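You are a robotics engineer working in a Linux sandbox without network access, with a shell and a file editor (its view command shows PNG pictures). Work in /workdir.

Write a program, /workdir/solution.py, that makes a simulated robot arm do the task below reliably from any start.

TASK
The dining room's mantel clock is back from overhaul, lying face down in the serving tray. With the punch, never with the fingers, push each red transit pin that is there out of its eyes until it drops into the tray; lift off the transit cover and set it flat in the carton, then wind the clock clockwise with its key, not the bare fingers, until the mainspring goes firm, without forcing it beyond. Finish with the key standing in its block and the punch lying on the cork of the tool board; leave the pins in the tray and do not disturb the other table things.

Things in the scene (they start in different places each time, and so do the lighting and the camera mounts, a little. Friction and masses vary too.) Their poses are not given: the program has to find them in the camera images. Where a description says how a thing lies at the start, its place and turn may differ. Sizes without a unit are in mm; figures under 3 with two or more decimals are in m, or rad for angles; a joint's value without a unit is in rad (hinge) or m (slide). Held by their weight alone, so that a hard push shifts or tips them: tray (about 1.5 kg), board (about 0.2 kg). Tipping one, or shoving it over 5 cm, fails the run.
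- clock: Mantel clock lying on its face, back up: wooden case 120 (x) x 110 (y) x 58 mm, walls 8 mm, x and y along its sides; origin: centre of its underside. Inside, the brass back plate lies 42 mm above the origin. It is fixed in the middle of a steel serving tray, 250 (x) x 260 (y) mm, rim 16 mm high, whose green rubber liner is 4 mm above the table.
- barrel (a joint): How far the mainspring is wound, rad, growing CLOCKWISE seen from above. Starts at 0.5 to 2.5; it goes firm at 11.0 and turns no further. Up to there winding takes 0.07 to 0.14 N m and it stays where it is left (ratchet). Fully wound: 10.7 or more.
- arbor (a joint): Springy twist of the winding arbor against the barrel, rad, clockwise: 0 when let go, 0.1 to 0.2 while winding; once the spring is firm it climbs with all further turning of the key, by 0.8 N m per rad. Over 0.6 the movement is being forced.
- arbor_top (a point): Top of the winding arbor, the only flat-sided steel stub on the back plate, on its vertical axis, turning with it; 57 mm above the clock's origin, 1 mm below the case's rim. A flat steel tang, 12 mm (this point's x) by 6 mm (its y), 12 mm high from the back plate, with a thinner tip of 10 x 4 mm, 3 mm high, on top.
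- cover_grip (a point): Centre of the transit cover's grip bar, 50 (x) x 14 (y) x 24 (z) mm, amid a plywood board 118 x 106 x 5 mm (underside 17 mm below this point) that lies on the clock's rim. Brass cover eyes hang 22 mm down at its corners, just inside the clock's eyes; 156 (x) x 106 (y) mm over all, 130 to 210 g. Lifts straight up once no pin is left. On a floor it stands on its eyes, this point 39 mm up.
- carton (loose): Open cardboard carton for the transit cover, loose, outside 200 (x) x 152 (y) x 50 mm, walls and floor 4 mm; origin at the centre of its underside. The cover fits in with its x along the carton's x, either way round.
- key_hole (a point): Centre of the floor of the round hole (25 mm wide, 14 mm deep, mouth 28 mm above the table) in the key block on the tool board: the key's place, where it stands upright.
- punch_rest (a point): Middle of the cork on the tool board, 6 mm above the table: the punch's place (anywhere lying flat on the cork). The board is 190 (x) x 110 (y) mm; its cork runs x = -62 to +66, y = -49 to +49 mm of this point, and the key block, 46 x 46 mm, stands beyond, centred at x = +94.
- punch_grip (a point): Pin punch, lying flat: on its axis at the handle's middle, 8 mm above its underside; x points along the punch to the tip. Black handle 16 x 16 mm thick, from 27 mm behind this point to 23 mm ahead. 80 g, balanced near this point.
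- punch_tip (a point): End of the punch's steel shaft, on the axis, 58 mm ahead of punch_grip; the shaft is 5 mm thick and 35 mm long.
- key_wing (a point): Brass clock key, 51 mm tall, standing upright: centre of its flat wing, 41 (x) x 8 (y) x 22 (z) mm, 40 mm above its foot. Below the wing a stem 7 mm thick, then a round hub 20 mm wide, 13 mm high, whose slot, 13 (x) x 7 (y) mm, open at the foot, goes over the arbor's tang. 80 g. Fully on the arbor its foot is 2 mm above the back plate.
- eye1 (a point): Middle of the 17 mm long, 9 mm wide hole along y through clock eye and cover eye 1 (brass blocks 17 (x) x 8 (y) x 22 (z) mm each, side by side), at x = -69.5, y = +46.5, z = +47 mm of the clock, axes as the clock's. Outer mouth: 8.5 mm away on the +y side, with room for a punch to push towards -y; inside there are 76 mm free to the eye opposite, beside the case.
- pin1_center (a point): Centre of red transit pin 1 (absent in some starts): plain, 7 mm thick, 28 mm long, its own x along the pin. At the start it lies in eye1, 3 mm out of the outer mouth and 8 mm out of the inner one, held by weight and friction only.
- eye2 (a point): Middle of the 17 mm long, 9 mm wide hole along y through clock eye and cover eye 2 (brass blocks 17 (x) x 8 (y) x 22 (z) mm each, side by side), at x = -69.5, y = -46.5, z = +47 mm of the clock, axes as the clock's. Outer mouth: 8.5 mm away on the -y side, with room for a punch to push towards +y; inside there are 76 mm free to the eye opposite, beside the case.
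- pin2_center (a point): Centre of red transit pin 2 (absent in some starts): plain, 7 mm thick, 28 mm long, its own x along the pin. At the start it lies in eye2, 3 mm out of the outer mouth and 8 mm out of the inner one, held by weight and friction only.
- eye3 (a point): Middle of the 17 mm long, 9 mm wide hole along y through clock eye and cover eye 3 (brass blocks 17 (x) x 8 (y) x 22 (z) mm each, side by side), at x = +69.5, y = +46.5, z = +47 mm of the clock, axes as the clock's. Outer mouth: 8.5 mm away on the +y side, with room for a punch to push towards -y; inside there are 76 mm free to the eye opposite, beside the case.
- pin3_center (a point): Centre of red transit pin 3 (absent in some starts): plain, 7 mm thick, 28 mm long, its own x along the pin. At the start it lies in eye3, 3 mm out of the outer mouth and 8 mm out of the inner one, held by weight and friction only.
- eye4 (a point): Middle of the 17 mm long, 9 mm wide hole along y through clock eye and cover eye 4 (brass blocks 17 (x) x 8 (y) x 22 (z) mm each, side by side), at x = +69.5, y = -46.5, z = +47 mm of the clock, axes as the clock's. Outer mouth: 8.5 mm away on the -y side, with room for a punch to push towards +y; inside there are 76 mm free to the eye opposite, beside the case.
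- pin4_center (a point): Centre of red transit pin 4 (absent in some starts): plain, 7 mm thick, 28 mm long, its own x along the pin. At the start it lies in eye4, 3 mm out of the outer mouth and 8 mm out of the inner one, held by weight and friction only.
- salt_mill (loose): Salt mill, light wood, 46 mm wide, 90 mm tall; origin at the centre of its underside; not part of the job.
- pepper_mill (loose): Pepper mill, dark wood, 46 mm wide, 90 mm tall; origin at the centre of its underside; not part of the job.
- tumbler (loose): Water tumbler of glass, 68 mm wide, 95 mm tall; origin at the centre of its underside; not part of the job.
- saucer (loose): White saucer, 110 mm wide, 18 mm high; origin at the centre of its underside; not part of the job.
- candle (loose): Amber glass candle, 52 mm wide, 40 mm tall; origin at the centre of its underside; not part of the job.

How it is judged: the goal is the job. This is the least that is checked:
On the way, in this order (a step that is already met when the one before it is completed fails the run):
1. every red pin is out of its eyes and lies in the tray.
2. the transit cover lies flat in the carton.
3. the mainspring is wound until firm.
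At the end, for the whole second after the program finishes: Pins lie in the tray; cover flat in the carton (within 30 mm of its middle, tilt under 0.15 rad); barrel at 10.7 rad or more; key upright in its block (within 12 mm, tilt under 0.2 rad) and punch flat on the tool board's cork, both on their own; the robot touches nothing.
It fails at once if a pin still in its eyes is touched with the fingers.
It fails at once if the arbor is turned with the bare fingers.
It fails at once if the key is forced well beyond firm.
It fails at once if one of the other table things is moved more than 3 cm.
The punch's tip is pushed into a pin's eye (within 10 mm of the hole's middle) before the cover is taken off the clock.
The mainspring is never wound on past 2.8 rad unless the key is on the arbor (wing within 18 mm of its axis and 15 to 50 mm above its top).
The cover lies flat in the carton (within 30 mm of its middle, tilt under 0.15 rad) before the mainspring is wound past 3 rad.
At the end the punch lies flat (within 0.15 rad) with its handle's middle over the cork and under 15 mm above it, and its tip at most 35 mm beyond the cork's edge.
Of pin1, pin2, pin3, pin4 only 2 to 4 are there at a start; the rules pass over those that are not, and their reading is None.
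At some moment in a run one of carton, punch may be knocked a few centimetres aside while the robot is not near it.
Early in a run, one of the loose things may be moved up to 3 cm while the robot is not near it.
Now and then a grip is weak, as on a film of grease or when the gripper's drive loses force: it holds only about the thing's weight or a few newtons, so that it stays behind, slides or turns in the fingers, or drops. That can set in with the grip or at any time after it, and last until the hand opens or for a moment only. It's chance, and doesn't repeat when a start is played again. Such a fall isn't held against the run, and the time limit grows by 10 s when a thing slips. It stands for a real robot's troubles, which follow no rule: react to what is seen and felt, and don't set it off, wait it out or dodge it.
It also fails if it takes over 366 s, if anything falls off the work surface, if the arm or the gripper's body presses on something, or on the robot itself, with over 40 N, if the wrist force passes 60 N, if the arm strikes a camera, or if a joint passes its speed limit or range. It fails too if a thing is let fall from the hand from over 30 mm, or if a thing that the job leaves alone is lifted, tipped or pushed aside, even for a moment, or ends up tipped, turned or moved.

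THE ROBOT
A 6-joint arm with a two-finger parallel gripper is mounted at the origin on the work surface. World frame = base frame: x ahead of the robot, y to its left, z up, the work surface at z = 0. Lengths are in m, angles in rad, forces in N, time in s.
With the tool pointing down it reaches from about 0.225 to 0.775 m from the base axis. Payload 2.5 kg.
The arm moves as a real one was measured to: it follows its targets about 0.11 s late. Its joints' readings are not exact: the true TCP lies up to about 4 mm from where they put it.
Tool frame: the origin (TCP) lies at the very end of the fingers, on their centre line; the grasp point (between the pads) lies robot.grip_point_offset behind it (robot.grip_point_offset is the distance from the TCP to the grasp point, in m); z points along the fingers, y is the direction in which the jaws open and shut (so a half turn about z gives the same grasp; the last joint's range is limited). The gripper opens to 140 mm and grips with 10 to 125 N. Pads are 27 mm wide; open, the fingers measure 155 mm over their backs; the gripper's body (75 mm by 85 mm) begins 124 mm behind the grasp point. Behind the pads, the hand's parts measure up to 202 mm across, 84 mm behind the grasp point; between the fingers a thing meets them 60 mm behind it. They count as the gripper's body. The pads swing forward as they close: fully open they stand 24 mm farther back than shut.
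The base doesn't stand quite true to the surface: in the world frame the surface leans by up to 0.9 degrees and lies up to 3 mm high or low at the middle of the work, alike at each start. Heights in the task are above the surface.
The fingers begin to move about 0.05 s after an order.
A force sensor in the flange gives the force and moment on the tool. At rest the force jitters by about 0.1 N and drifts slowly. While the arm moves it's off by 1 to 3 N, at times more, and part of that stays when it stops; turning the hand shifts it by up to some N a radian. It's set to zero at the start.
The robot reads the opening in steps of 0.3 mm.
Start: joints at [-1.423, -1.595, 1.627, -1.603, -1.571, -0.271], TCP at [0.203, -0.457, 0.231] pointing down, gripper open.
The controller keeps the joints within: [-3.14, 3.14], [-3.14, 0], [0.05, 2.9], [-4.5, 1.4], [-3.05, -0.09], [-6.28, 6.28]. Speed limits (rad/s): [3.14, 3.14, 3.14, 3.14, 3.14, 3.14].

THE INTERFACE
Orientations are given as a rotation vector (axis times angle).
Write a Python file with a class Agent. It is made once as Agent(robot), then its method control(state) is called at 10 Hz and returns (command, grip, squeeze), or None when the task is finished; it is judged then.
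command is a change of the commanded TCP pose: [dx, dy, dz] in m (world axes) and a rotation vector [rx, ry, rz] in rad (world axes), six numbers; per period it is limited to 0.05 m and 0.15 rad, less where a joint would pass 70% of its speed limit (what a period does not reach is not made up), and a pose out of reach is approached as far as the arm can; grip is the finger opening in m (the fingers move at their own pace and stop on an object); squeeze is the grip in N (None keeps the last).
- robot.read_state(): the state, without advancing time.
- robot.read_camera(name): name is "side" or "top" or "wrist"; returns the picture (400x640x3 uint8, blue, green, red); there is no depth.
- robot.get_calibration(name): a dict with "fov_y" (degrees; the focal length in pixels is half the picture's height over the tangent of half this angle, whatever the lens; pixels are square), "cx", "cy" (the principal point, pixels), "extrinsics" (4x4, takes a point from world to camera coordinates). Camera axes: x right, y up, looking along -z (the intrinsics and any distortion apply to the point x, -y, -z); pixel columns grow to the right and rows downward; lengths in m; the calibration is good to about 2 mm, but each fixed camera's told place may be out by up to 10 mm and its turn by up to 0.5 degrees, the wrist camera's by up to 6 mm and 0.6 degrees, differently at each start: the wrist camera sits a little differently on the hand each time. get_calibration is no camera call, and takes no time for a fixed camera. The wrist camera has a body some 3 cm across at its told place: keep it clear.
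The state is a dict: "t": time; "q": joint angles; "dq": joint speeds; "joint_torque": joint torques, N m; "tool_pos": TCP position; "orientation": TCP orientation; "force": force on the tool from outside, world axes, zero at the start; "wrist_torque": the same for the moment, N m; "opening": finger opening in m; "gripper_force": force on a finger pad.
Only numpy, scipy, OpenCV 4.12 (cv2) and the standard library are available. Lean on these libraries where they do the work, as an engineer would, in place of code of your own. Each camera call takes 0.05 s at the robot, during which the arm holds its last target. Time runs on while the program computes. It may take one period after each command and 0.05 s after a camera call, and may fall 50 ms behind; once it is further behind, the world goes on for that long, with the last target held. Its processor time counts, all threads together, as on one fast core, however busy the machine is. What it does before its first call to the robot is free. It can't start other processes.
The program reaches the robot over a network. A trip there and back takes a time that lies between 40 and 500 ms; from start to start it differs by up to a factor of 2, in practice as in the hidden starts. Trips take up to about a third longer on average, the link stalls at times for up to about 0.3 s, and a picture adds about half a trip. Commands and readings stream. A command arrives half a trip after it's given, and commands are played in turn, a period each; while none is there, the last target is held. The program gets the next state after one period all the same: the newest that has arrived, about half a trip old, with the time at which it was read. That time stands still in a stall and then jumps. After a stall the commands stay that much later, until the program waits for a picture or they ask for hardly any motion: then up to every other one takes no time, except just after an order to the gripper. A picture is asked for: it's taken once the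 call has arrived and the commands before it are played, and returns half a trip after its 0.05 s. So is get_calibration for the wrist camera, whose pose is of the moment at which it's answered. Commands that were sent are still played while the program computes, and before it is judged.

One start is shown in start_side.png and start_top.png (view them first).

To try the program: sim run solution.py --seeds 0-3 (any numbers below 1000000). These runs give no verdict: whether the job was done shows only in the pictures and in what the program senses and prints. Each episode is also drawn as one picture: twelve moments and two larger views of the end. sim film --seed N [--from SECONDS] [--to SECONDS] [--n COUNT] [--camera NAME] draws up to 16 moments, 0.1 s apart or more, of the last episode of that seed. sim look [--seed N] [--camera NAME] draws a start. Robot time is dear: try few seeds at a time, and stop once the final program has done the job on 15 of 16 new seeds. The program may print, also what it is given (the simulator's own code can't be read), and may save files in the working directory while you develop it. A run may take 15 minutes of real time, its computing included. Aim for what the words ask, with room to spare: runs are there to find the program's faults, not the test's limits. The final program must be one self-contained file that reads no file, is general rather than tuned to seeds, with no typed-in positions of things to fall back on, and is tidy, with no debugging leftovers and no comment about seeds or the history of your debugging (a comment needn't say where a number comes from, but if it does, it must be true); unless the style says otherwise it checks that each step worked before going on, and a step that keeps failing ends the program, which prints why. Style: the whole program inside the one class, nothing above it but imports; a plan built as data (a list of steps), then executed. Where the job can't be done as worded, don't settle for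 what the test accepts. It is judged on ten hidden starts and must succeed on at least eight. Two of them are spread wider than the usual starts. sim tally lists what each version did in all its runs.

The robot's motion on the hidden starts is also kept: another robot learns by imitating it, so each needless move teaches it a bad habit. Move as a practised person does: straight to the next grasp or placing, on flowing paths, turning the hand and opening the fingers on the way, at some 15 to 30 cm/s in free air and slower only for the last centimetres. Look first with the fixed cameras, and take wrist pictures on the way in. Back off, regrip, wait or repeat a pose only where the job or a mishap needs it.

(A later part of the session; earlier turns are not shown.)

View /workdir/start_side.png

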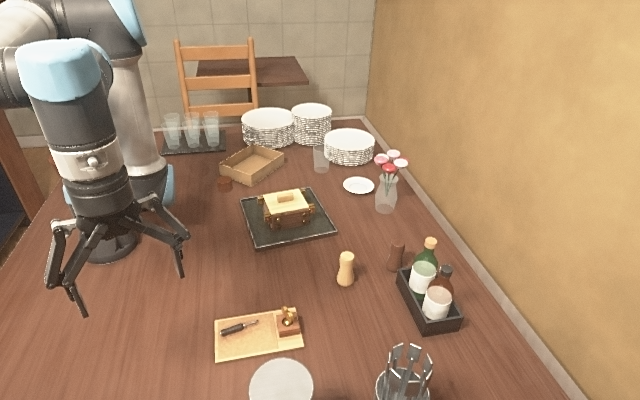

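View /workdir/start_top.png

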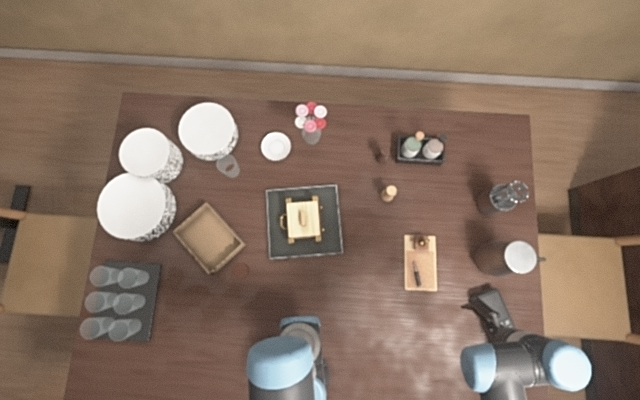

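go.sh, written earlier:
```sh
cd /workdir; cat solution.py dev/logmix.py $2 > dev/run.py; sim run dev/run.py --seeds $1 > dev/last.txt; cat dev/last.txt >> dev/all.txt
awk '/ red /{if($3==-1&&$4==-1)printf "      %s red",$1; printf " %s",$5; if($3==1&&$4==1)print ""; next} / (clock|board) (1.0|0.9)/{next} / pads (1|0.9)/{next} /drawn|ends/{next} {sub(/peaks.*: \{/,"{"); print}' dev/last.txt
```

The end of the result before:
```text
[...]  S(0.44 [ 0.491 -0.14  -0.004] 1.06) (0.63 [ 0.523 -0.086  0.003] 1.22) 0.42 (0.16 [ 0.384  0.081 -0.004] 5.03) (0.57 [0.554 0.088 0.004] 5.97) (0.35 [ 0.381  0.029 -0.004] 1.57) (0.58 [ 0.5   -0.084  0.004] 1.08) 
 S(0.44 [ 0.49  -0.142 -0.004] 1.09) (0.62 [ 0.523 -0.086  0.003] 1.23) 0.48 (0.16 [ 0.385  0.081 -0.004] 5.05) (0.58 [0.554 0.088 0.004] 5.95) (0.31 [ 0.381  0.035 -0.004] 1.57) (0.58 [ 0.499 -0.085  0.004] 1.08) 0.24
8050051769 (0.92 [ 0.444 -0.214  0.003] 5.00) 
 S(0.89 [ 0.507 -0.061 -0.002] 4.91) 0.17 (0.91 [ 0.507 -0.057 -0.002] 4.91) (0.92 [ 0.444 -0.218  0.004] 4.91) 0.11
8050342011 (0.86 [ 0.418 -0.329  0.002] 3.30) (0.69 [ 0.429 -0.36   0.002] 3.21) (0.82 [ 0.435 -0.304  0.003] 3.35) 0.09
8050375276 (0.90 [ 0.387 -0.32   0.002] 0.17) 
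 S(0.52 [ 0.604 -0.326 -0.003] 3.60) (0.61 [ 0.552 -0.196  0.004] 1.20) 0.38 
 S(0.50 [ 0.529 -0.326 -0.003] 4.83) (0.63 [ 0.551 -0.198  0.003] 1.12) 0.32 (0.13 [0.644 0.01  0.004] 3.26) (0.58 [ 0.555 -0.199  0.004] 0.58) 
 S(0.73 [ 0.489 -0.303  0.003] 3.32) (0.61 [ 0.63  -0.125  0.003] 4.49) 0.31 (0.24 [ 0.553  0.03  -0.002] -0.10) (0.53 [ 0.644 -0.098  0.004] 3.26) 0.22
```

```bash
cd /workdir/dev; cat >> fault.py <<'E'
    def gauge_punch(self):
        super().gauge_punch()
        if self.FAULT.get('tiperr') and not self.misses: self.tip_height+=self.FAULT['tiperr']*np.sign(np.sin(self.clock_from_top[1]*3000))
    def wing_shift(self):
        s=super().wing_shift()
        if self.FAULT.get('keyoff'):
            d=self.FAULT['keyoff']*self.heading(self.clock_from_top[1]*3000); self.arbor=self.arbor+d; self.undo=d; print('   OFFSET',d*1e3)
        return s
    def wind(self):
        if self.FAULT.get('wrist') and not hasattr(self,'lj'):
            self.lj=1; real=self.last_joint; self.last_joint=lambda p,y:real(p,y)+3*(self.tag=='wind' and self.lj==1)
            try: yield from super().wind()
            finally: self.lj=2
        else: yield from super().wind()
E
echo "dict(tiperr=0.0045,keyoff=0.002,wrist=1)" > fault.txt; bash go.sh 34-37 dev/fault.py | grep -v 'printed\|wheel\|carton\|arbor \[\|tang\|wound \|red '
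```

```bash
cd /workdir/dev; echo "dict(punch=(0.3,1.5),cover=(0.6,2.0),short=1,salt=3)" > fault.txt; bash go.sh 31,32,38,39 dev/fault.py | grep -v 'printed\|wheel\|carton top 0.[89]\|red '
```

```text
seed 34: ran (111.65 s, 0.73 s of it while the program computed)
  {'wrist_N': 17.5, 'joint_speed': 0.48}
    /workdir/data/r_8471778677.pkl
      0.5 pads 0.857
      2.9 punch 0.913 [0.523, -0.263, 0.002] 5.72
      12.5 clock 0.131 [622.78, 119.18, 2.27, 115.16]
      18.7 clock 0.131 [623.73, 134.25, 3.02, 11.35]
      22.6 clock 0.19 [622.84, 147.94, 3.45, 117.86]
      22.6 clock 0.875 [621.94, 140.6, 2.74, 53.24]
    24.0 s, push pins: the punch missed the hole
      31.8 punch 0.888 [0.529, -0.284, 0.002] 4.773
      36.5 clock 0.669 [622.79, 136.63, 2.64, 68.76]
      37.9 clock 0.631 [622.93, 135.28, 2.88, 73.15]
      41.7 clock 0.837 [623.09, 135.21, 2.98, 77.59]
      47.4 clock 0.893 [622.22, 136.06, 2.75, 77.21]
      51.1 clock 0.871 [621.65, 136.22, 3.06, 79.43]
      55.4 clock 0.885 [621.56, 135.85, 2.88, 81.77]
    62.8 s, stow cover: the cover slipped out of the fingers
      64.0 cover 0.89 0.985 [0.622, 0.135, 0.067, 0.083, -0.002, 0.001]
    67.3 s, stow cover: the grip on the cover is weak
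      80.8 key 1.471 0.002 135.0
      86.3 wing 20.4
       OFFSET [0.98526852 1.74047291 0.        ]
      87.9 resisted [-0.29, 0.37, 5.88]
      87.9 wiggled 0.0 [0.287, -0.375, 0.0] -0.0
      94.2 stop wrist -1.851 0.004
    98.2 s, wind: the wrist is at the end of its turn
      102.5 stop firm 0.546 0.082
      110.2 key 1.74 0.024 105.0
      110.2 punch 0.9 [0.54, -0.291, 0.003] 3.211
seed 35: ran (83.08 s, 0.47 s of it while the program computed)
  {'wrist_N': 25.27, 'joint_speed': 0.44}
    /workdir/data/r_8471171183.pkl
      2.7 punch 0.911 [0.394, -0.235, 0.003] 0.279
    4.6 s, push pins: the grip on the punch is weak
      7.5 punch 0.896 [0.392, -0.237, 0.003] 0.279
    14.4 s, push pins: the punch missed the hole
      20.9 punch 0.885 [0.416, -0.238, 0.004] 1.902
      32.1 clock 0.895 [570.86, 107.98, 3.35, 235.46]
      51.6 key 1.526 0.027 177.0
      56.9 wing 20.2
       OFFSET [-0.63759382 -1.8956461   0.        ]
      58.5 resisted [-0.275, -0.116, 4.74]
      58.6 wiggled 2.0 [0.349, 0.488, 0.0] 0.0
      65.7 stop wrist -1.697 0.014
    69.8 s, wind: the wrist is at the end of its turn
      74.2 stop firm 0.611 0.089
      81.6 key 1.881 0.042 108.0
      81.6 punch 0.919 [0.424, -0.224, 0.004] 3.377
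seed 36: ran (101.25 s, 0.66 s of it while the program computed)
  {'wrist_N': 17.19, 'joint_speed': 0.51}
    /workdir/data/r_8471167876.pkl
      2.5 punch 0.906 [0.367, -0.392, 0.001] 6.12
      14.8 clock 0.143 [615.46, 93.94, 1.86, -65.64]
    16.0 s, push pins: the punch missed the hole
      28.5 punch 0.82 [0.372, -0.388, 0.001] 4.555
    30.4 s, push pins: the grip on the punch is weak
      33.4 punch 0.823 [0.371, -0.389, 0.001] 4.555
      38.9 clock 0.622 [614.29, 104.42, 1.98, 44.82]
      40.4 clock 0.585 [614.57, 103.21, 2.38, 57.78]
      68.4 key 1.837 0.002 60.0
      74.1 wing 21.2
       OFFSET [-1.91801139 -0.56677361  0.        ]
      75.4 resisted [-0.114, 0.014, 2.162]
      76.5 wiggled 11.0 [0.299, -0.21, 0.0] 0.014
      82.8 stop wrist -1.841 -0.007
    86.9 s, wind: the wrist is at the end of its turn
      91.6 stop firm 0.588 0.075
      99.8 key 1.8 0.008 102.0
      99.8 punch 0.908 [0.382, -0.401, 0.002] 3.211
seed 37: ran (105.08 s, 0.64 s of it while the program computed)
  {'wrist_N': 17.14, 'joint_speed': 0.5}
    /workdir/data/r_8471437636.pkl
      2.9 punch 0.876 [0.407, -0.441, 0.003] 0.646
      14.3 clock 0.151 [582.04, -99.08, 1.92, 145.09]
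      18.8 clock 0.209 [576.38, -85.67, 1.91, 239.42]
    18.8 s, push pins: a pin is still in its eyes
      23.2 punch 0.865 [0.405, -0.417, 0.003] 3.351
    30.1 s, push pins: the punch missed the hole
      41.8 punch 0.908 [0.392, -0.409, 0.002] 4.581
      73.7 key 1.292 0.001 36.0
      79.1 wing 22.4
       OFFSET [ 1.52073638 -1.29898455  0.        ]
      80.6 resisted [-0.193, 0.092, 4.315]
      80.8 wiggled 2.0 [-0.243, -0.191, 0.0] -0.0
      87.6 stop wrist -1.304 -0.017
    91.7 s, wind: the wrist is at the end of its turn
      96.3 stop firm 0.74 0.072
      103.6 key 1.279 0.011 105.0
      103.6 punch 0.891 [0.402, -0.418, 0.002] 3.403
4 run
```

```text
seed 31: ran (47.13 s, 0.38 s of it while the program computed)
  {'wrist_N': 16.35, 'joint_speed': 0.37}
    /workdir/data/r_8762730625.pkl
      0.7 pads 0.686
      2.6 punch 0.906 [0.376, -0.363, 0.001] 5.92
       DROP 4.8 [ 0.376 -0.362  0.009]
       DROP 4.9 [ 0.376 -0.362  0.02 ]
       DROP 5.0 [ 0.376 -0.362  0.038]
    5.1 s, push pins: the grip on the punch is weak
      8.6 punch 0.909 [0.381, -0.371, 0.002] 5.95
      20.6 clock 0.841 [499.08, 10.8, 2.89, -15.55]
       DROP 36.2 [0.503 0.033 0.135]
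       DROP 36.3 [0.507 0.052 0.142]
    36.8 s, stow cover: the cover slipped out of the fingers
      38.0 cover 0.868 0.962 [0.519, 0.139, 0.031, 0.134, -0.059, -0.007]
      43.9 carton 1.0 [558.19, 379.01, -0.7, 281.7]
    The clock is wound and the tools are back in their places.
seed 32: ran (54.61 s, 0.59 s of it while the program computed)
  {'wrist_N': 30.72, 'joint_speed': 0.58}
    /workdir/data/r_8762786656.pkl
      2.8 punch 0.862 [0.419, -0.328, 0.002] 3.299
       DROP 5.9 [ 0.46  -0.182  0.117]
       DROP 6.0 [ 0.467 -0.156  0.118]
    6.1 s, push pins: the grip on the punch is weak
    6.4 s, take punch: the punch slipped out of the fingers
      7.7 clock 0.25 [541.18, 62.81, 3.82, -126.56]
      7.7 punch 0.834 [0.497, -0.123, -0.004] 3.325
      9.2 punch 0.779 [0.496, -0.124, -0.004] 3.325
      17.7 punch 0.855 [0.431, -0.306, 0.002] 3.325
      23.6 clock 0.659 [538.02, 41.77, 2.12, -122.12]
       DROP 45.0 [0.515 0.204 0.145]
       DROP 45.1 [0.511 0.231 0.145]
    45.5 s, stow cover: the cover slipped out of the fingers
      46.8 cover 0.796 1.0 [0.499, 0.283, 0.055, 2.637, -0.029, 0.016]
      49.3 carton top 0.752 0.44 -0.296 -0.07
      51.5 carton 1.0 [491.67, 368.92, -1.68, -650.32]
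    The clock is wound and the tools are back in their places.
seed 38: ran (78.87 s, 1.2 s of it while the program computed)
  {'wrist_N': 3.88, 'joint_speed': 0.38}
    /workdir/data/r_8763456798.pkl
      2.5 punch 0.909 [0.481, -0.391, 0.001] 5.8
       DROP 5.5 [ 0.493 -0.332  0.117]
       DROP 5.6 [ 0.496 -0.316  0.117]
    5.7 s, push pins: the grip on the punch is weak
    6.0 s, take punch: the punch slipped out of the fingers
      7.1 clock 0.327 [518.45, -65.9, 5.02, 149.45]
      7.1 punch 0.764 [0.518, -0.279, -0.004] 0.253
      7.1 punch 0.591 [0.502, -0.276, -0.004] 3.377
      8.7 punch 0.801 [0.518, -0.28, -0.004] 0.279
    14.1 s, take punch: the grip on the punch is weak
    14.5 s, take punch: the punch slipped out of the fingers
      15.8 clock 0.891 [515.72, -70.37, 5.24, 95.54]
      15.8 punch 0.777 [0.518, -0.278, -0.004] 0.253
      17.1 punch 0.804 [0.518, -0.279, -0.004] 0.279
      25.4 punch 0.879 [0.484, -0.392, 0.001] 0.279
      36.4 clock 0.786 [516.31, -68.92, 1.57, 95.2]
       DROP 51.5 [0.501 0.066 0.145]
       DROP 51.6 [0.498 0.093 0.145]
       DROP 51.7 [0.495 0.119 0.145]
    52.2 s, stow cover: the cover slipped out of the fingers
      53.5 cover 0.836 0.837 [0.54, 0.089, 0.03, 3.132, 0.043, 0.005]
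      56.5 carton top 0.783 0.522 -0.375 0.175
    57.3 s, take cover: no firm grip on the cover
      58.8 cover 0.927 0.826 [0.54, 0.089, 0.03, -0.008, 0.003, -0.0]
      61.5 carton top 0.782 0.522 -0.375 0.175
    62.2 s, take cover: no firm grip on the cover
      63.7 cover 0.928 0.826 [0.54, 0.089, 0.029, -0.008, 0.009, -0.007]
      66.6 carton top 0.782 0.522 -0.375 0.175
    67.3 s, take cover: no firm grip on the cover
      68.9 cover 0.927 0.818 [0.54, 0.089, 0.03, -0.008, 0.01, -0.006]
      71.6 carton top 0.782 0.522 -0.375 0.175
    72.3 s, take cover: no firm grip on the cover
      73.8 cover 0.928 0.818 [0.54, 0.089, 0.03, -0.009, 0.011, -0.004]
      76.7 carton top 0.783 0.522 -0.375 0.175
    77.4 s, take cover: no firm grip on the cover
    Giving up: 'take cover' keeps failing.
seed 39: ran (42.3 s, 0.33 s of it while the program computed)
  {'wrist_N': 4.56, 'joint_speed': 0.38}
    /workdir/data/r_8763243417.pkl
      0.5 pads 0.857
      2.7 punch 0.929 [0.401, -0.185, 0.002] 5.84
       DROP 4.8 [ 0.401 -0.185  0.016]
       DROP 5.0 [ 0.401 -0.185  0.031]
    5.0 s, push pins: the grip on the punch is weak
      8.3 punch 0.854 [0.394, -0.188, 0.003] 5.92
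       DROP 38.8 [0.45  0.29  0.145]
       DROP 38.9 [0.438 0.313 0.144]
    39.6 s, stow cover: the cover slipped out of the fingers
      40.9 cover 0.857 1.0 [0.413, 0.356, 0.032, 2.899, -0.013, 0.01]
    The clock is wound and the tools are back in their places.
4 run
```

```bash
cd /workdir && wc -l solution.py && sed -n 1,470p solution.py
```

```bash
cd /workdir && sed -n 471,1000p solution.py
```

```bash
cd /workdir && cat dev/go.sh dev/logmix.py dev/fault.py dev/fault.txt dev/ed.py; sim tally | tail -30
```

```text
1075 solution.py
import cv2
import numpy as np
from scipy.optimize import least_squares
from scipy.spatial.transform import Rotation


class Agent:
    """Unpins, uncovers and winds a mantel clock.

    The top camera finds the things roughly. Wrist pictures then refine one estimate, the belief, which
    holds the wrist camera's mounting error, the lean of the table and the things' poses. Each step of
    the plan is a generator of hand poses (x, y, z, yaw, pitch), one per control period. A step that
    goes wrong raises RuntimeError(reason, *earlier steps to do again) and is then tried again.
    """

    PERIOD = 0.1
    TRAVEL = 0.27                   # m/s in free air
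    TURN = 1.4                      # rad/s
    CLEAR = 0.115                   # height at which things are carried over the table
    TRIES = 5
    FIRM = 11.0                     # barrel angle at which the mainspring goes firm
    SEATED = 0.0105                 # depth of the key's foot below the arbor's top
    WINDING_START = -4.6            # last joint's angle that leaves room to wind in one grip
    CORK, BLOCK = -0.026, 0.068     # x of their middles from the board's middle
    SLOTS = {"clock": slice(8, 12), "board": slice(12, 16), "carton": slice(16, 20)}
    BLOOMS = {"clock": 20, "board": 21, "carton": 22}     # pixels by which each bright outline looks too wide

    # Per thing: opening read when it is gripped, squeeze, how far it hangs below the fingertips.
    GRIPS = {"punch": (0.0145, 25, 0.0), "cover": (0.0133, 14, 0.03), "key": (0.0072, 14, 0.03)}

    # Patterns are lists of boxes (x, y, length, width, shade); the first one bounds the pattern.
    TOP_PATTERNS = {
        "clock": (0.045, [(0, 0, 0.29, 0.29, 0), (0, 0, 0.245, 0.255, -0.5), (0, 0, 0.125, 0.11, 1),
                          (0, 0.046, 0.156, 0.018, 1), (0, -0.046, 0.156, 0.018, 1)]),
        "board": (0.006, [(0, 0, 0.24, 0.17, 0), (0, 0, 0.19, 0.11, 1)]),
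        "carton": (0.045, [(0, 0, 0.26, 0.21, 0), (0, 0, 0.2, 0.152, 1)]),
    }
    PUNCH = [(0.015, 0, 0.1, 0.032, 0), (-0.002, 0, 0.05, 0.016, -1), (0.04, 0, 0.036, 0.006, -0.8)]
    PUNCH_IN_TRAY = [(0.015, 0, 0.1, 0.032, 0), (-0.002, 0, 0.05, 0.016, -1), (0.04, 0, 0.036, 0.005, 1.2)]
    WING = [(0, 0, 0.04, 0.028, 0), (0, 0, 0.04, 0.009, 1)]

    def __init__(self, robot):
        cv2.setNumThreads(1)
        self.robot = robot
        self.plan = [
            ("survey", self.survey),
            ("take punch", self.take_punch),
            ("push pins", self.push_pins),
            ("lay punch", self.lay_punch),
            ("take cover", self.take_cover),
            ("stow cover", self.stow_cover),
            ("find arbor", self.find_arbor),
            ("take key", self.take_key),
            ("seat key", self.seat_key),
            ("wind", self.wind),
            ("return key", self.return_key),
            ("withdraw", self.withdraw),
        ]
        self.done = set()
        self.script = None
        self.models = self.edge_models()
        self.belief = np.r_[np.zeros(20), [0.25] * 3]
        self.spread = np.diag(np.r_[[0.003] * 3, [0.005] * 3, [0.009] * 2, np.ones(12), [0.3] * 3] ** 2)
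        self.grip, self.squeeze = 0.14, 40.0
        self.holding = None
        self.home = None            # hand pose at which the held thing was gripped
        self.doubtful = False       # whether it may have slid in the fingers since
        self.lost = {}              # where each thing left the fingers
        self.way_out = None         # point the hand backs out to before it goes anywhere else
        self.pushed = []
        self.misses = 0
        self.key_on_arbor = False
        self.wound = 1.5            # best guess of the barrel's angle

    def control(self, state):
        self.state = state
        if self.script is None:
            self.target = np.r_[state["tool_pos"], self.actual_yaw(), 0.0]
            self.script = self.execute()
        goal = next(self.script, None)
        if goal is None:
            return None
        turn = self.hand_frame(goal)[:3, :3] @ self.hand_frame(self.target)[:3, :3].T
        command = np.r_[goal[:3] - self.target[:3], Rotation.from_matrix(turn).as_rotvec()]
        self.target = np.array(goal)
        return command, self.grip, self.squeeze

    def execute(self):
        """Do the first step of the plan that is not done, until none is left or one keeps failing."""
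        failures = {name: 0 for name, _ in self.plan}
        while len(self.done) < len(self.plan):
            name, action = next(step for step in self.plan if step[0] not in self.done)
            self.tag = name
            try:
                yield from action()
                self.done.add(name)
            except RuntimeError as trouble:
                reason, *again = trouble.args
                self.done -= set(again)
                failures[name] += 1
                print(f"{self.state['t']:.1f} s, {name}: {reason}")
                if failures[name] >= self.TRIES:
                    print(f"Giving up: '{name}' keeps failing.")
                    return
        print("The clock is wound and the tools are back in their places.")

    def debug(self, *values):
        pass

    # ------------------------------------------------------------------ first look

    def survey(self):
        """Find the things with the top camera, and the wrist camera's true mount from the finger pads."""
        picture, view = self.overhead()
        for name, slot in self.SLOTS.items():
            score, x, y, yaw = self.spot(picture, view, name)
            if score < 0.55:
                raise RuntimeError(f"the {name} is not in the top picture")
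            self.belief[slot] = x, y, 0.004 * (name == "clock"), yaw
            self.spread[slot, slot] = np.diag(np.square([0.02, 0.02, 0.005, 0.1]))
        self.clock_from_top = self.at("clock")
        self.survey_tools(picture, view)

        yield from self.photo(settle=0)
        calibration = self.robot.get_calibration("wrist")
        self.told_view = self.lens(calibration, self.picture) @ calibration["extrinsics"] @ self.hand
        belief, spread, share = self.fit(self.shade(2), self.models["pads"], self.hand_view,
                                         self.belief, self.spread, (12, 6, 3, 2))
        self.debug("pads", share)
        if share > 0.5:
            self.belief, self.spread = belief, spread

    def survey_tools(self, picture, view):
        """From the top picture: how the punch lies, which end of the board has the key, and how that stands."""
        plane = self.flatten(picture, view @ self.body("board"), 0.014, (0.15, 0.11), 0.002)
        x, y = self.grid(plane, 0.002)
        yellow = plane[..., 1] - plane[..., 0]
        on_board = (abs(x) < 0.092) & (abs(y) < 0.052)
        yellow = np.where(on_board, np.minimum(yellow / np.median(yellow[on_board]), 1), 1)
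        _, px, py, angle = self.match(yellow, 0.002, self.PUNCH, np.arange(0, 360, 8), floor=0.03)
        self.punch = np.r_[self.at("board", px, py, 0.006), self.yaw_of("board") + angle]

        along, across, _ = np.moveaxis(np.dstack([x - px, y - py, 0 * x]) @ self.frame(turn=(0, 0, angle))[:3, :3], 2, 0)
        beside_punch = (abs(across) > 0.014) | (abs(along - 0.015) > 0.05)
        ahead, behind = (np.std(plane[beside_punch & (abs(x - end) < 0.018) & (abs(y) < 0.025), 1])
                         for end in (self.BLOCK, -self.BLOCK))
        self.debug("ends", ahead, behind)
        if behind > 2 * ahead:
            self.belief[self.SLOTS["board"]][3] += np.pi

        plane = self.flatten(picture, view @ self.frame(self.at("board", self.BLOCK)), 0.057, (0.029, 0.029), 0.001)
        self.key_yaw = self.match(plane[..., 1] - plane[..., 0], 0.001, self.WING, np.arange(0, 180, 8), floor=1)[3]

    # ------------------------------------------------------------------ pins

    def take_punch(self):
        """Pick the punch up from the board, with its tip towards the wrist camera."""
        yield from self.empty_hand()
        for _ in range(2):
            yield from self.pick_punch()
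            if self.within("board", self.punch, 0.08, 0.048):
                return
            # Only flat on the board does it come to lie at a known height in the fingers.
            yield from self.lay_punch()
        raise RuntimeError("the punch does not stay on the board")

    def pick_punch(self):
        self.grip = 0.036
        if "punch" in self.lost:
            self.punch = yield from self.search("punch", self.find_punch)
        yaw = self.choose_yaw(self.punch[3], self.punch, 2 * np.pi, bias=0)
        yield from self.travel(self.punch[:3] - 0.03 * self.heading(yaw) + (0, 0, 0.09), yaw)
        yield from self.photo()
        if np.linalg.norm(self.punch[:3] - self.at("board")) < 0.15:
            self.locate("board", 0.03)
        found = self.find_punch(self.punch[:3], 0.09)
        if found is None:
            self.lost["punch"] = self.punch[:3]
            raise RuntimeError("the punch is not where it was seen")

        self.punch, place = found, found[:3]
        yaw = self.choose_yaw(found[3], place, 2 * np.pi, bias=0)
        if self.within("board", place, 0.055, 0.052, -0.04):
            over = 0.03 if abs(yaw - self.target[3]) < 0.4 else 0.085
            yield from self.glide(*[(place + (0, 0, z), yaw, speed) for z, speed in ((over, 0.2), (0.02, 0.2), (0.002, 0.08))])
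        else:
            over = 0.075 if self.within("clock", place, 0.105, 0.1) else 0.03
            yield from self.glide((place + (0, 0, 0.085), yaw, 0.2), (place + (0, 0, over), yaw, 0.1))
            yield from self.grope(place[2] + 0.002)
        yield from self.grasp("punch", meanwhile=self.gauge_punch)

    def gauge_punch(self):
        """A second, closer picture of the board gives the height at which the punch lies in the fingers."""
        self.snap()
        if self.within("board", self.punch, 0.11, 0.07):
            self.locate("board")
        tip = self.punch[:3] + 0.05 * self.heading(self.punch[3])
        x, y, _ = self.apply(np.linalg.inv(self.body("board")), tip)
        self.tip_height = self.at("board", x, y, 0.014)[2] - self.target[2]

    def push_pins(self):
        """Push the pins out, one side of the clock after the other, and check the eyes from above."""
        side = min((-1, 1), key=lambda s: (self.pushing_yaw(s) - self.target[3] + 0.5) % (2 * np.pi))
        pins = yield from self.inspect_eyes(self.choose_yaw(self.pushing_yaw(side), self.at("clock"), 2 * np.pi))
        if not pins and not self.pushed:
            raise RuntimeError("no pin is to be seen")
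        while pins:
            end, side = min(pins, key=lambda eye: (
                eye[1] != side, np.linalg.norm(self.at("clock", 0.07 * eye[0]) - self.target[:3])))
            yield from self.push_pin(end, side)
            pins.remove((end, side))
        if (yield from self.inspect_eyes(self.choose_yaw(self.yaw_of("clock"), self.at("board")))):
            raise RuntimeError("a pin is still in its eyes", "take punch")

    def pushing_yaw(self, side):
        return self.yaw_of("clock") - side * np.pi / 2

    def inspect_eyes(self, yaw):
        """Look down on the clock; the eyes (x sign, y sign) out of whose inner mouth a red pin sticks."""
        yield from self.travel(self.at("clock", 0, 0, 0.118) - 0.074 * self.heading(yaw), yaw)
        yield from self.photo()
        self.require("clock", 0.0 if self.pushed else 0.03)
        blue, green, red = cv2.split(cv2.GaussianBlur(self.picture.astype(np.float32), (0, 0), 1))
        redness = (red + blue - 2 * green) / (red + green + 10)
        view, pins = self.world_view() @ self.body("clock"), []
        for end, side in ((-1, -1), (1, -1), (-1, 1), (1, 1)):
            stub = [(end * x, side * y, 0.048) for x in (0.0685, 0.0705) for y in (0.032, 0.0335, 0.035)]
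            value = self.sample(redness, self.project(view, [stub])).max()
            self.debug("red", end, side, value)
            # Red that outlasts two pushes is a pin down in the tray, right below the eye.
            if value > 0.05 and self.pushed.count((end, side)) < 2:
                pins.append((end, side))
        return pins

    def push_pin(self, end, side):
        def tip_at(depth, speed):
            """The leg that brings the punch's tip `depth` inside the eye's outer mouth."""
            trim = (0, -0.001, 0.002, -0.003, 0)[self.misses % 5]
            point = self.at("clock", end * 0.0695, side * (0.055 - depth), 0.047 + trim)
            aim = self.nearest(self.pushing_yaw(side), yaw, 2 * np.pi)
            return point - 0.058 * self.heading(aim) - (0, 0, self.tip_height), aim, speed

        yaw = self.choose_yaw(self.pushing_yaw(side), self.at("clock"), 2 * np.pi)
        if self.way_out is not None and abs(yaw - self.target[3]) < 0.1:
            yield from self.glide((self.way_out, yaw, 0.1), tip_at(-0.022, 0.22), tip_at(-0.012, 0.1))
        else:
            yield from self.travel(tip_at(-0.012, 0)[0], yaw)
        self.way_out = tip_at(-0.028, 0)[0]
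        yield from self.photo()
        self.require("clock")
        blocked = self.feel(self.heading(yaw), 4.5)
        if (yield from self.glide(tip_at(-0.002, 0.035), tip_at(0.005, 0.015), tip_at(0.022, 0.04), stop=blocked)):
            self.misses, self.doubtful = self.misses + 1, True
            self.loosen("clock", 0.005, 0.0, 0.03)
            raise RuntimeError("the punch missed the hole", "take punch")
        self.pushed.append((end, side))

    def lay_punch(self):
        """Lay the punch on the middle of the cork."""
        yaw = self.reachable_yaw(self.target[3], self.at("board"))
        place = self.at("board", self.CORK, 0, 0.006) - 0.012 * self.heading(yaw)
        self.home = None
        if self.doubtful:
            yield from self.travel(place + (0, 0, 0.022), yaw, creep=0.015)
            yield from self.hold(3)
            yield from self.grope(place[2] + 0.003)
        else:
            yield from self.travel(place + (0, 0, 0.0035), yaw, creep=0.018)
        yield from self.release(0.036)
        self.punch = np.r_[place, yaw]

    # ------------------------------------------------------------------ cover

    def take_cover(self):
        yield from self.empty_hand()
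        self.grip = 0.04
        if "cover" in self.lost:
            self.grip = 0.055
            *place, yaw = yield from self.search("cover", self.find_cover)
            if self.within("carton", place, 0.025, 0.025) and place[2] < self.at("carton")[2] + 0.041:
                self.done.add("stow cover")
                return
            yaw = self.choose_yaw(yaw, place, bias=0)
            yield from self.travel(np.add(place, (0, 0, 0.01)), yaw, creep=0.025)
            yield from self.grope(place[2])
        else:
            yaw = self.choose_yaw(self.yaw_of("clock"), self.at("clock"))
            yield from self.travel(self.at("clock", 0, 0, 0.067), yaw, creep=0.025)
        self.weighed = self.feel((0, 0, 1), 6.5)
        yield from self.grasp("cover", meanwhile=self.spot_carton)

    def spot_carton(self):
        """The carton may have been knocked: find it anew, allowing for the top camera's error at the clock."""
        score, x, y, yaw = self.spot(*self.overhead(), "carton")
        self.debug("carton top", score, x, y, yaw)
        if score > 0.75 and self.within("carton", (x, y, 0), 0.13, 0.13):
            error = self.at("clock") - self.clock_from_top
            self.belief[self.SLOTS["carton"]] = x + error[0], y + error[1], error[2], yaw

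    def stow_cover(self):
        def beside_cover(pixels):
            corners = self.project(self.hand_view(), [(0.062, 0.056, 0.003), (0.062, -0.056, 0.003)])
            (right, front), (left, _) = corners
            return self.in_sight(pixels) & ((pixels[:, 1] < front) | (pixels[:, 0] < left) | (pixels[:, 0] > right))

        def pinned():
            return self.home is not None and self.strayed() < 0.01 and self.weighed()

        yaw = self.choose_yaw(self.yaw_of("carton"), self.at("carton"))
        if (yield from self.travel(self.at("carton", 0, 0, 0.108), yaw, stop=pinned)):
            self.pushed.clear()
            raise RuntimeError("the cover is still pinned", "take punch", "push pins", "lay punch", "take cover")
        self.home = None
        yield from self.photo()
        if not self.locate("carton", 0.021, beside_cover):
            yield from self.travel(self.at("carton", 0, 0, 0.16) - 0.15 * self.heading(yaw), yaw)
            yield from self.photo()
            self.require("carton", 0.075, beside_cover)
            raise RuntimeError("the carton has been moved")

        yaw = self.nearest(self.yaw_of("carton"), yaw)
        resisted = self.feel((0, 0, -1), 7)
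        legs = [(self.at("carton", 0, 0, z), yaw, speed) for z, speed in ((0.095, 0.1), (0.052, 0.1), (0.0375, 0.05))]
        if (yield from self.glide(*legs, stop=resisted)) and self.state["tool_pos"][2] > self.at("carton")[2] + 0.065:
            raise RuntimeError("the cover met the carton's wall")
        yield from self.release(0.04)

    # ------------------------------------------------------------------ key

    def find_arbor(self):
        """Find the arbor by the steel ratchet wheel around it, on the way to the key."""
        key_yaw = self.choose_yaw(self.key_yaw, self.at("board"), bias=1.1)
        yaw = self.target[3] + np.clip((key_yaw - self.target[3]) / 2, -2, 2)
        yield from self.travel(self.at("clock", 0, 0, 0.112 + self.hang()) - 0.074 * self.heading(yaw), yaw)
        yield from self.photo()
        plane = self.flatten(self.brassiness(), self.world_view() @ self.body("clock"), 0.044, (0.056, 0.052), 0.001)
        wheel = [(0, 0, 0.042, 0.042, 0), (0, 0, 0.034, 0.018, -1), (0, 0, 0.018, 0.034, -1), (0, 0, 0.027, 0.027, -1)]
        score, x, y, _ = self.match(plane, 0.001, wheel, [0], floor=0.02)
        self.debug("wheel", score, x, y)
        if score < 0.5:
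            raise RuntimeError("the ratchet wheel is not to be seen")
        self.arbor = self.centre_arbor(self.at("clock", x, y, 0.057))
        self.arbor_yaw = self.tang_yaw()
        # The tang turns with the barrel, so its angle in the case tells how far that is wound.
        self.wound = self.nearest(self.yaw_of("clock") - self.arbor_yaw, self.wound)
        self.debug("wound", self.wound)

    def take_key(self):
        yield from self.empty_hand()
        self.grip = 0.03
        if self.key_on_arbor:
            self.lost.pop("key", None)
            *place, yaw, _ = self.on_arbor
            if self.target[2] > place[2] + 0.025:
                yield from self.travel(np.add(place, (0, 0, 0.025)), yaw, creep=0.02)
            elif self.target[2] > place[2] + 0.003:
                yield from self.glide((np.r_[place[:2], self.target[2]], yaw, 0.1))
            yield from self.grope(place[2])
        else:
            yaw = self.choose_yaw(self.key_yaw, self.at("board"), bias=1.1)
            yield from self.travel(self.at("board", self.BLOCK, 0, 0.1) - 0.062 * self.heading(yaw), yaw)
            yield from self.photo()
            self.require("board")
            place, self.key_yaw = self.at("board", self.BLOCK, 0, 0.014), self.find_key()
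            self.lost.pop("key", None)
            yaw = self.nearest(self.key_yaw, yaw)
            yield from self.glide((place + (0, 0, 0.064), yaw, 0.2), (place + (0, 0, 0.03), yaw, 0.09))
            self.foot = np.array([0.0, 0.0, -0.0315])
        yield from self.grasp("key")

    def key_at(self, point, yaw, speed=0.0):
        """The leg that brings the key's foot to `point`."""
        return point - self.frame(turn=(0, 0, yaw))[:3, :3] @ self.foot, yaw, speed

    def seat_key(self):
        def down(depth, speed=0.0):
            return self.key_at(self.arbor - (0, 0, depth), yaw, speed)

        yaw = self.arbor_yaw + np.pi * np.floor((self.last_joint(self.arbor, self.arbor_yaw) + 6.05) / np.pi)
        yield from self.travel(down(-0.014)[0] - 0.03 * self.heading(yaw), yaw, creep=0.012)
        self.home = None
        yield from self.photo()
        self.arbor = self.centre_arbor(self.arbor)
        shift = self.wing_shift()
        if shift > (0.001 if self.doubtful else 0.0025):
            # From the camera, a key that hangs lower seems to reach further forward.
            self.foot[2], self.doubtful = self.foot[2] - min(4 * shift, 0.015), True
            raise RuntimeError("the key has slid in the fingers", "take key")
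        self.foot[0] = shift if abs(shift) > 0.001 else 0.0

        resisted = self.feel((0, 0, -1), 6)
        legs = [down(-0.006, 0.09), down(0.002, 0.022), down(0.006, 0.008), down(self.SEATED, 0.022)]
        if (yield from self.glide(*legs, stop=resisted)):
            self.debug("resisted", (down(0)[0] - self.state["tool_pos"]) * 1e3)
            if not (yield from self.wiggle(down(0.007)[0], yaw)):
                raise RuntimeError("the key does not go onto the arbor", "find arbor", "take key")
            yaw = self.target[3]
            yield from self.glide(down(self.SEATED, 0.022))
        self.key_on_arbor, self.on_arbor = True, self.target
        self.firm_yaw = yaw - (self.FIRM - self.wound)

    def wiggle(self, goal, yaw):
        """Press the key down lightly while circling and twisting it, until it sinks to `goal`."""
        for tick in range(80):
            self.watch_grip()
            actual = self.state["tool_pos"]
            if actual[2] < goal[2] + 0.0012:
                shift = np.r_[actual[:2] - goal[:2], 0]
                self.debug("wiggled", tick, shift * 1e3, self.actual_yaw() - yaw)
                yaw = self.actual_yaw()
                self.foot = self.foot - shift @ self.frame(turn=(0, 0, yaw))[:3, :3]
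                yield np.r_[actual[:2], goal[2], yaw, 0]
                return True
            circle = min(0.00006 * tick, 0.003) * self.heading(0.6 * tick)
            twist = min(0.004 * tick, 0.18) * np.sin(0.37 * tick)
            yield np.r_[goal[:2] + circle[:2], max(goal[2], actual[2] - 0.0012), yaw + twist, 0]
        return False

    def wind(self):
        """Turn briskly until the spring is nearly wound, then slowly until it goes firm; let the arbor untwist."""
        rate, readings, outcome = 0.0, [], None
        while not outcome:
            to_go = self.target[3] - self.firm_yaw
            rate = min(rate + 0.35, self.TURN, np.sqrt(0.3 ** 2 + 4 * max(to_go, 0)))
            if to_go < 0 and self.actual_yaw() - self.target[3] > 0.25:
                rate = 0.0
            yaw = self.target[3] - rate * self.PERIOD
            yield np.r_[self.key_at(self.arbor - (0, 0, self.SEATED), yaw)[0], yaw, 0]

            # Play and give in the key and fingers put the firm point some 0.4 rad past `firm_yaw`.
            past = self.firm_yaw - self.actual_yaw()
            readings.append((past, self.state["wrist_torque"][2]))
            rise = self.torque_rise(np.array(readings))
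            if self.state["gripper_force"] < 0.6 * self.squeeze or self.state["opening"] > 0.011:
                outcome = "weak"
            elif past > 0.25 and rise > 0.07:
                outcome = "firm"
            elif past > 1.0 or rise > 0.25:
                outcome = "unexpected"
            elif self.last_joint(self.arbor, yaw) > 6.1:
                outcome = "wrist"

        self.debug("stop", outcome, past, rise)
        self.wound = min(self.FIRM + past - 0.4, self.FIRM)
        askew = max(self.state["opening"] - 0.008, 0) / 0.027
        yaw = self.actual_yaw() + askew + (0.45 if past > 0.4 else 0.2)
        yield from self.glide(self.key_at(self.arbor - (0, 0, self.SEATED), yaw, 0.1), wary=False)
        self.home = self.on_arbor = self.target
        if outcome == "weak":
            raise RuntimeError("the grip on the key is weak", "take key")
        if outcome == "unexpected":
            self.key_on_arbor = False
            raise RuntimeError("the torque does not fit the turn", "find arbor", "take key", "seat key")
        if outcome == "wrist":
            yield from self.release(0.06)
            yield from self.hold(1)
            yield from self.glide((self.target[:3], yaw + np.pi, 0.1))
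            self.foot, self.firm_yaw, self.on_arbor = self.foot * (-1, -1, 1), self.firm_yaw + np.pi, self.target
            raise RuntimeError("the wrist is at the end of its turn", "take key")

    @staticmethod
    def torque_rise(readings):
        """Recent rise of the torque in readings (turn, torque), less the sensor's drift as seen a revolution before."""
        turn, torque = readings.T
        ago = turn[-1] - turn
        before, last_lap = (ago > 0.2) & (ago < 0.55), abs(ago - 2 * np.pi) < 0.7
        if not before.any():
            return 0.0
        drift = np.polyfit(turn[last_lap], torque[last_lap], 1)[0] if ago[0] > 2 * np.pi + 1.2 else 0.0
        return torque[-2:].mean() - torque[before].mean() - drift * ago[before].mean()
```

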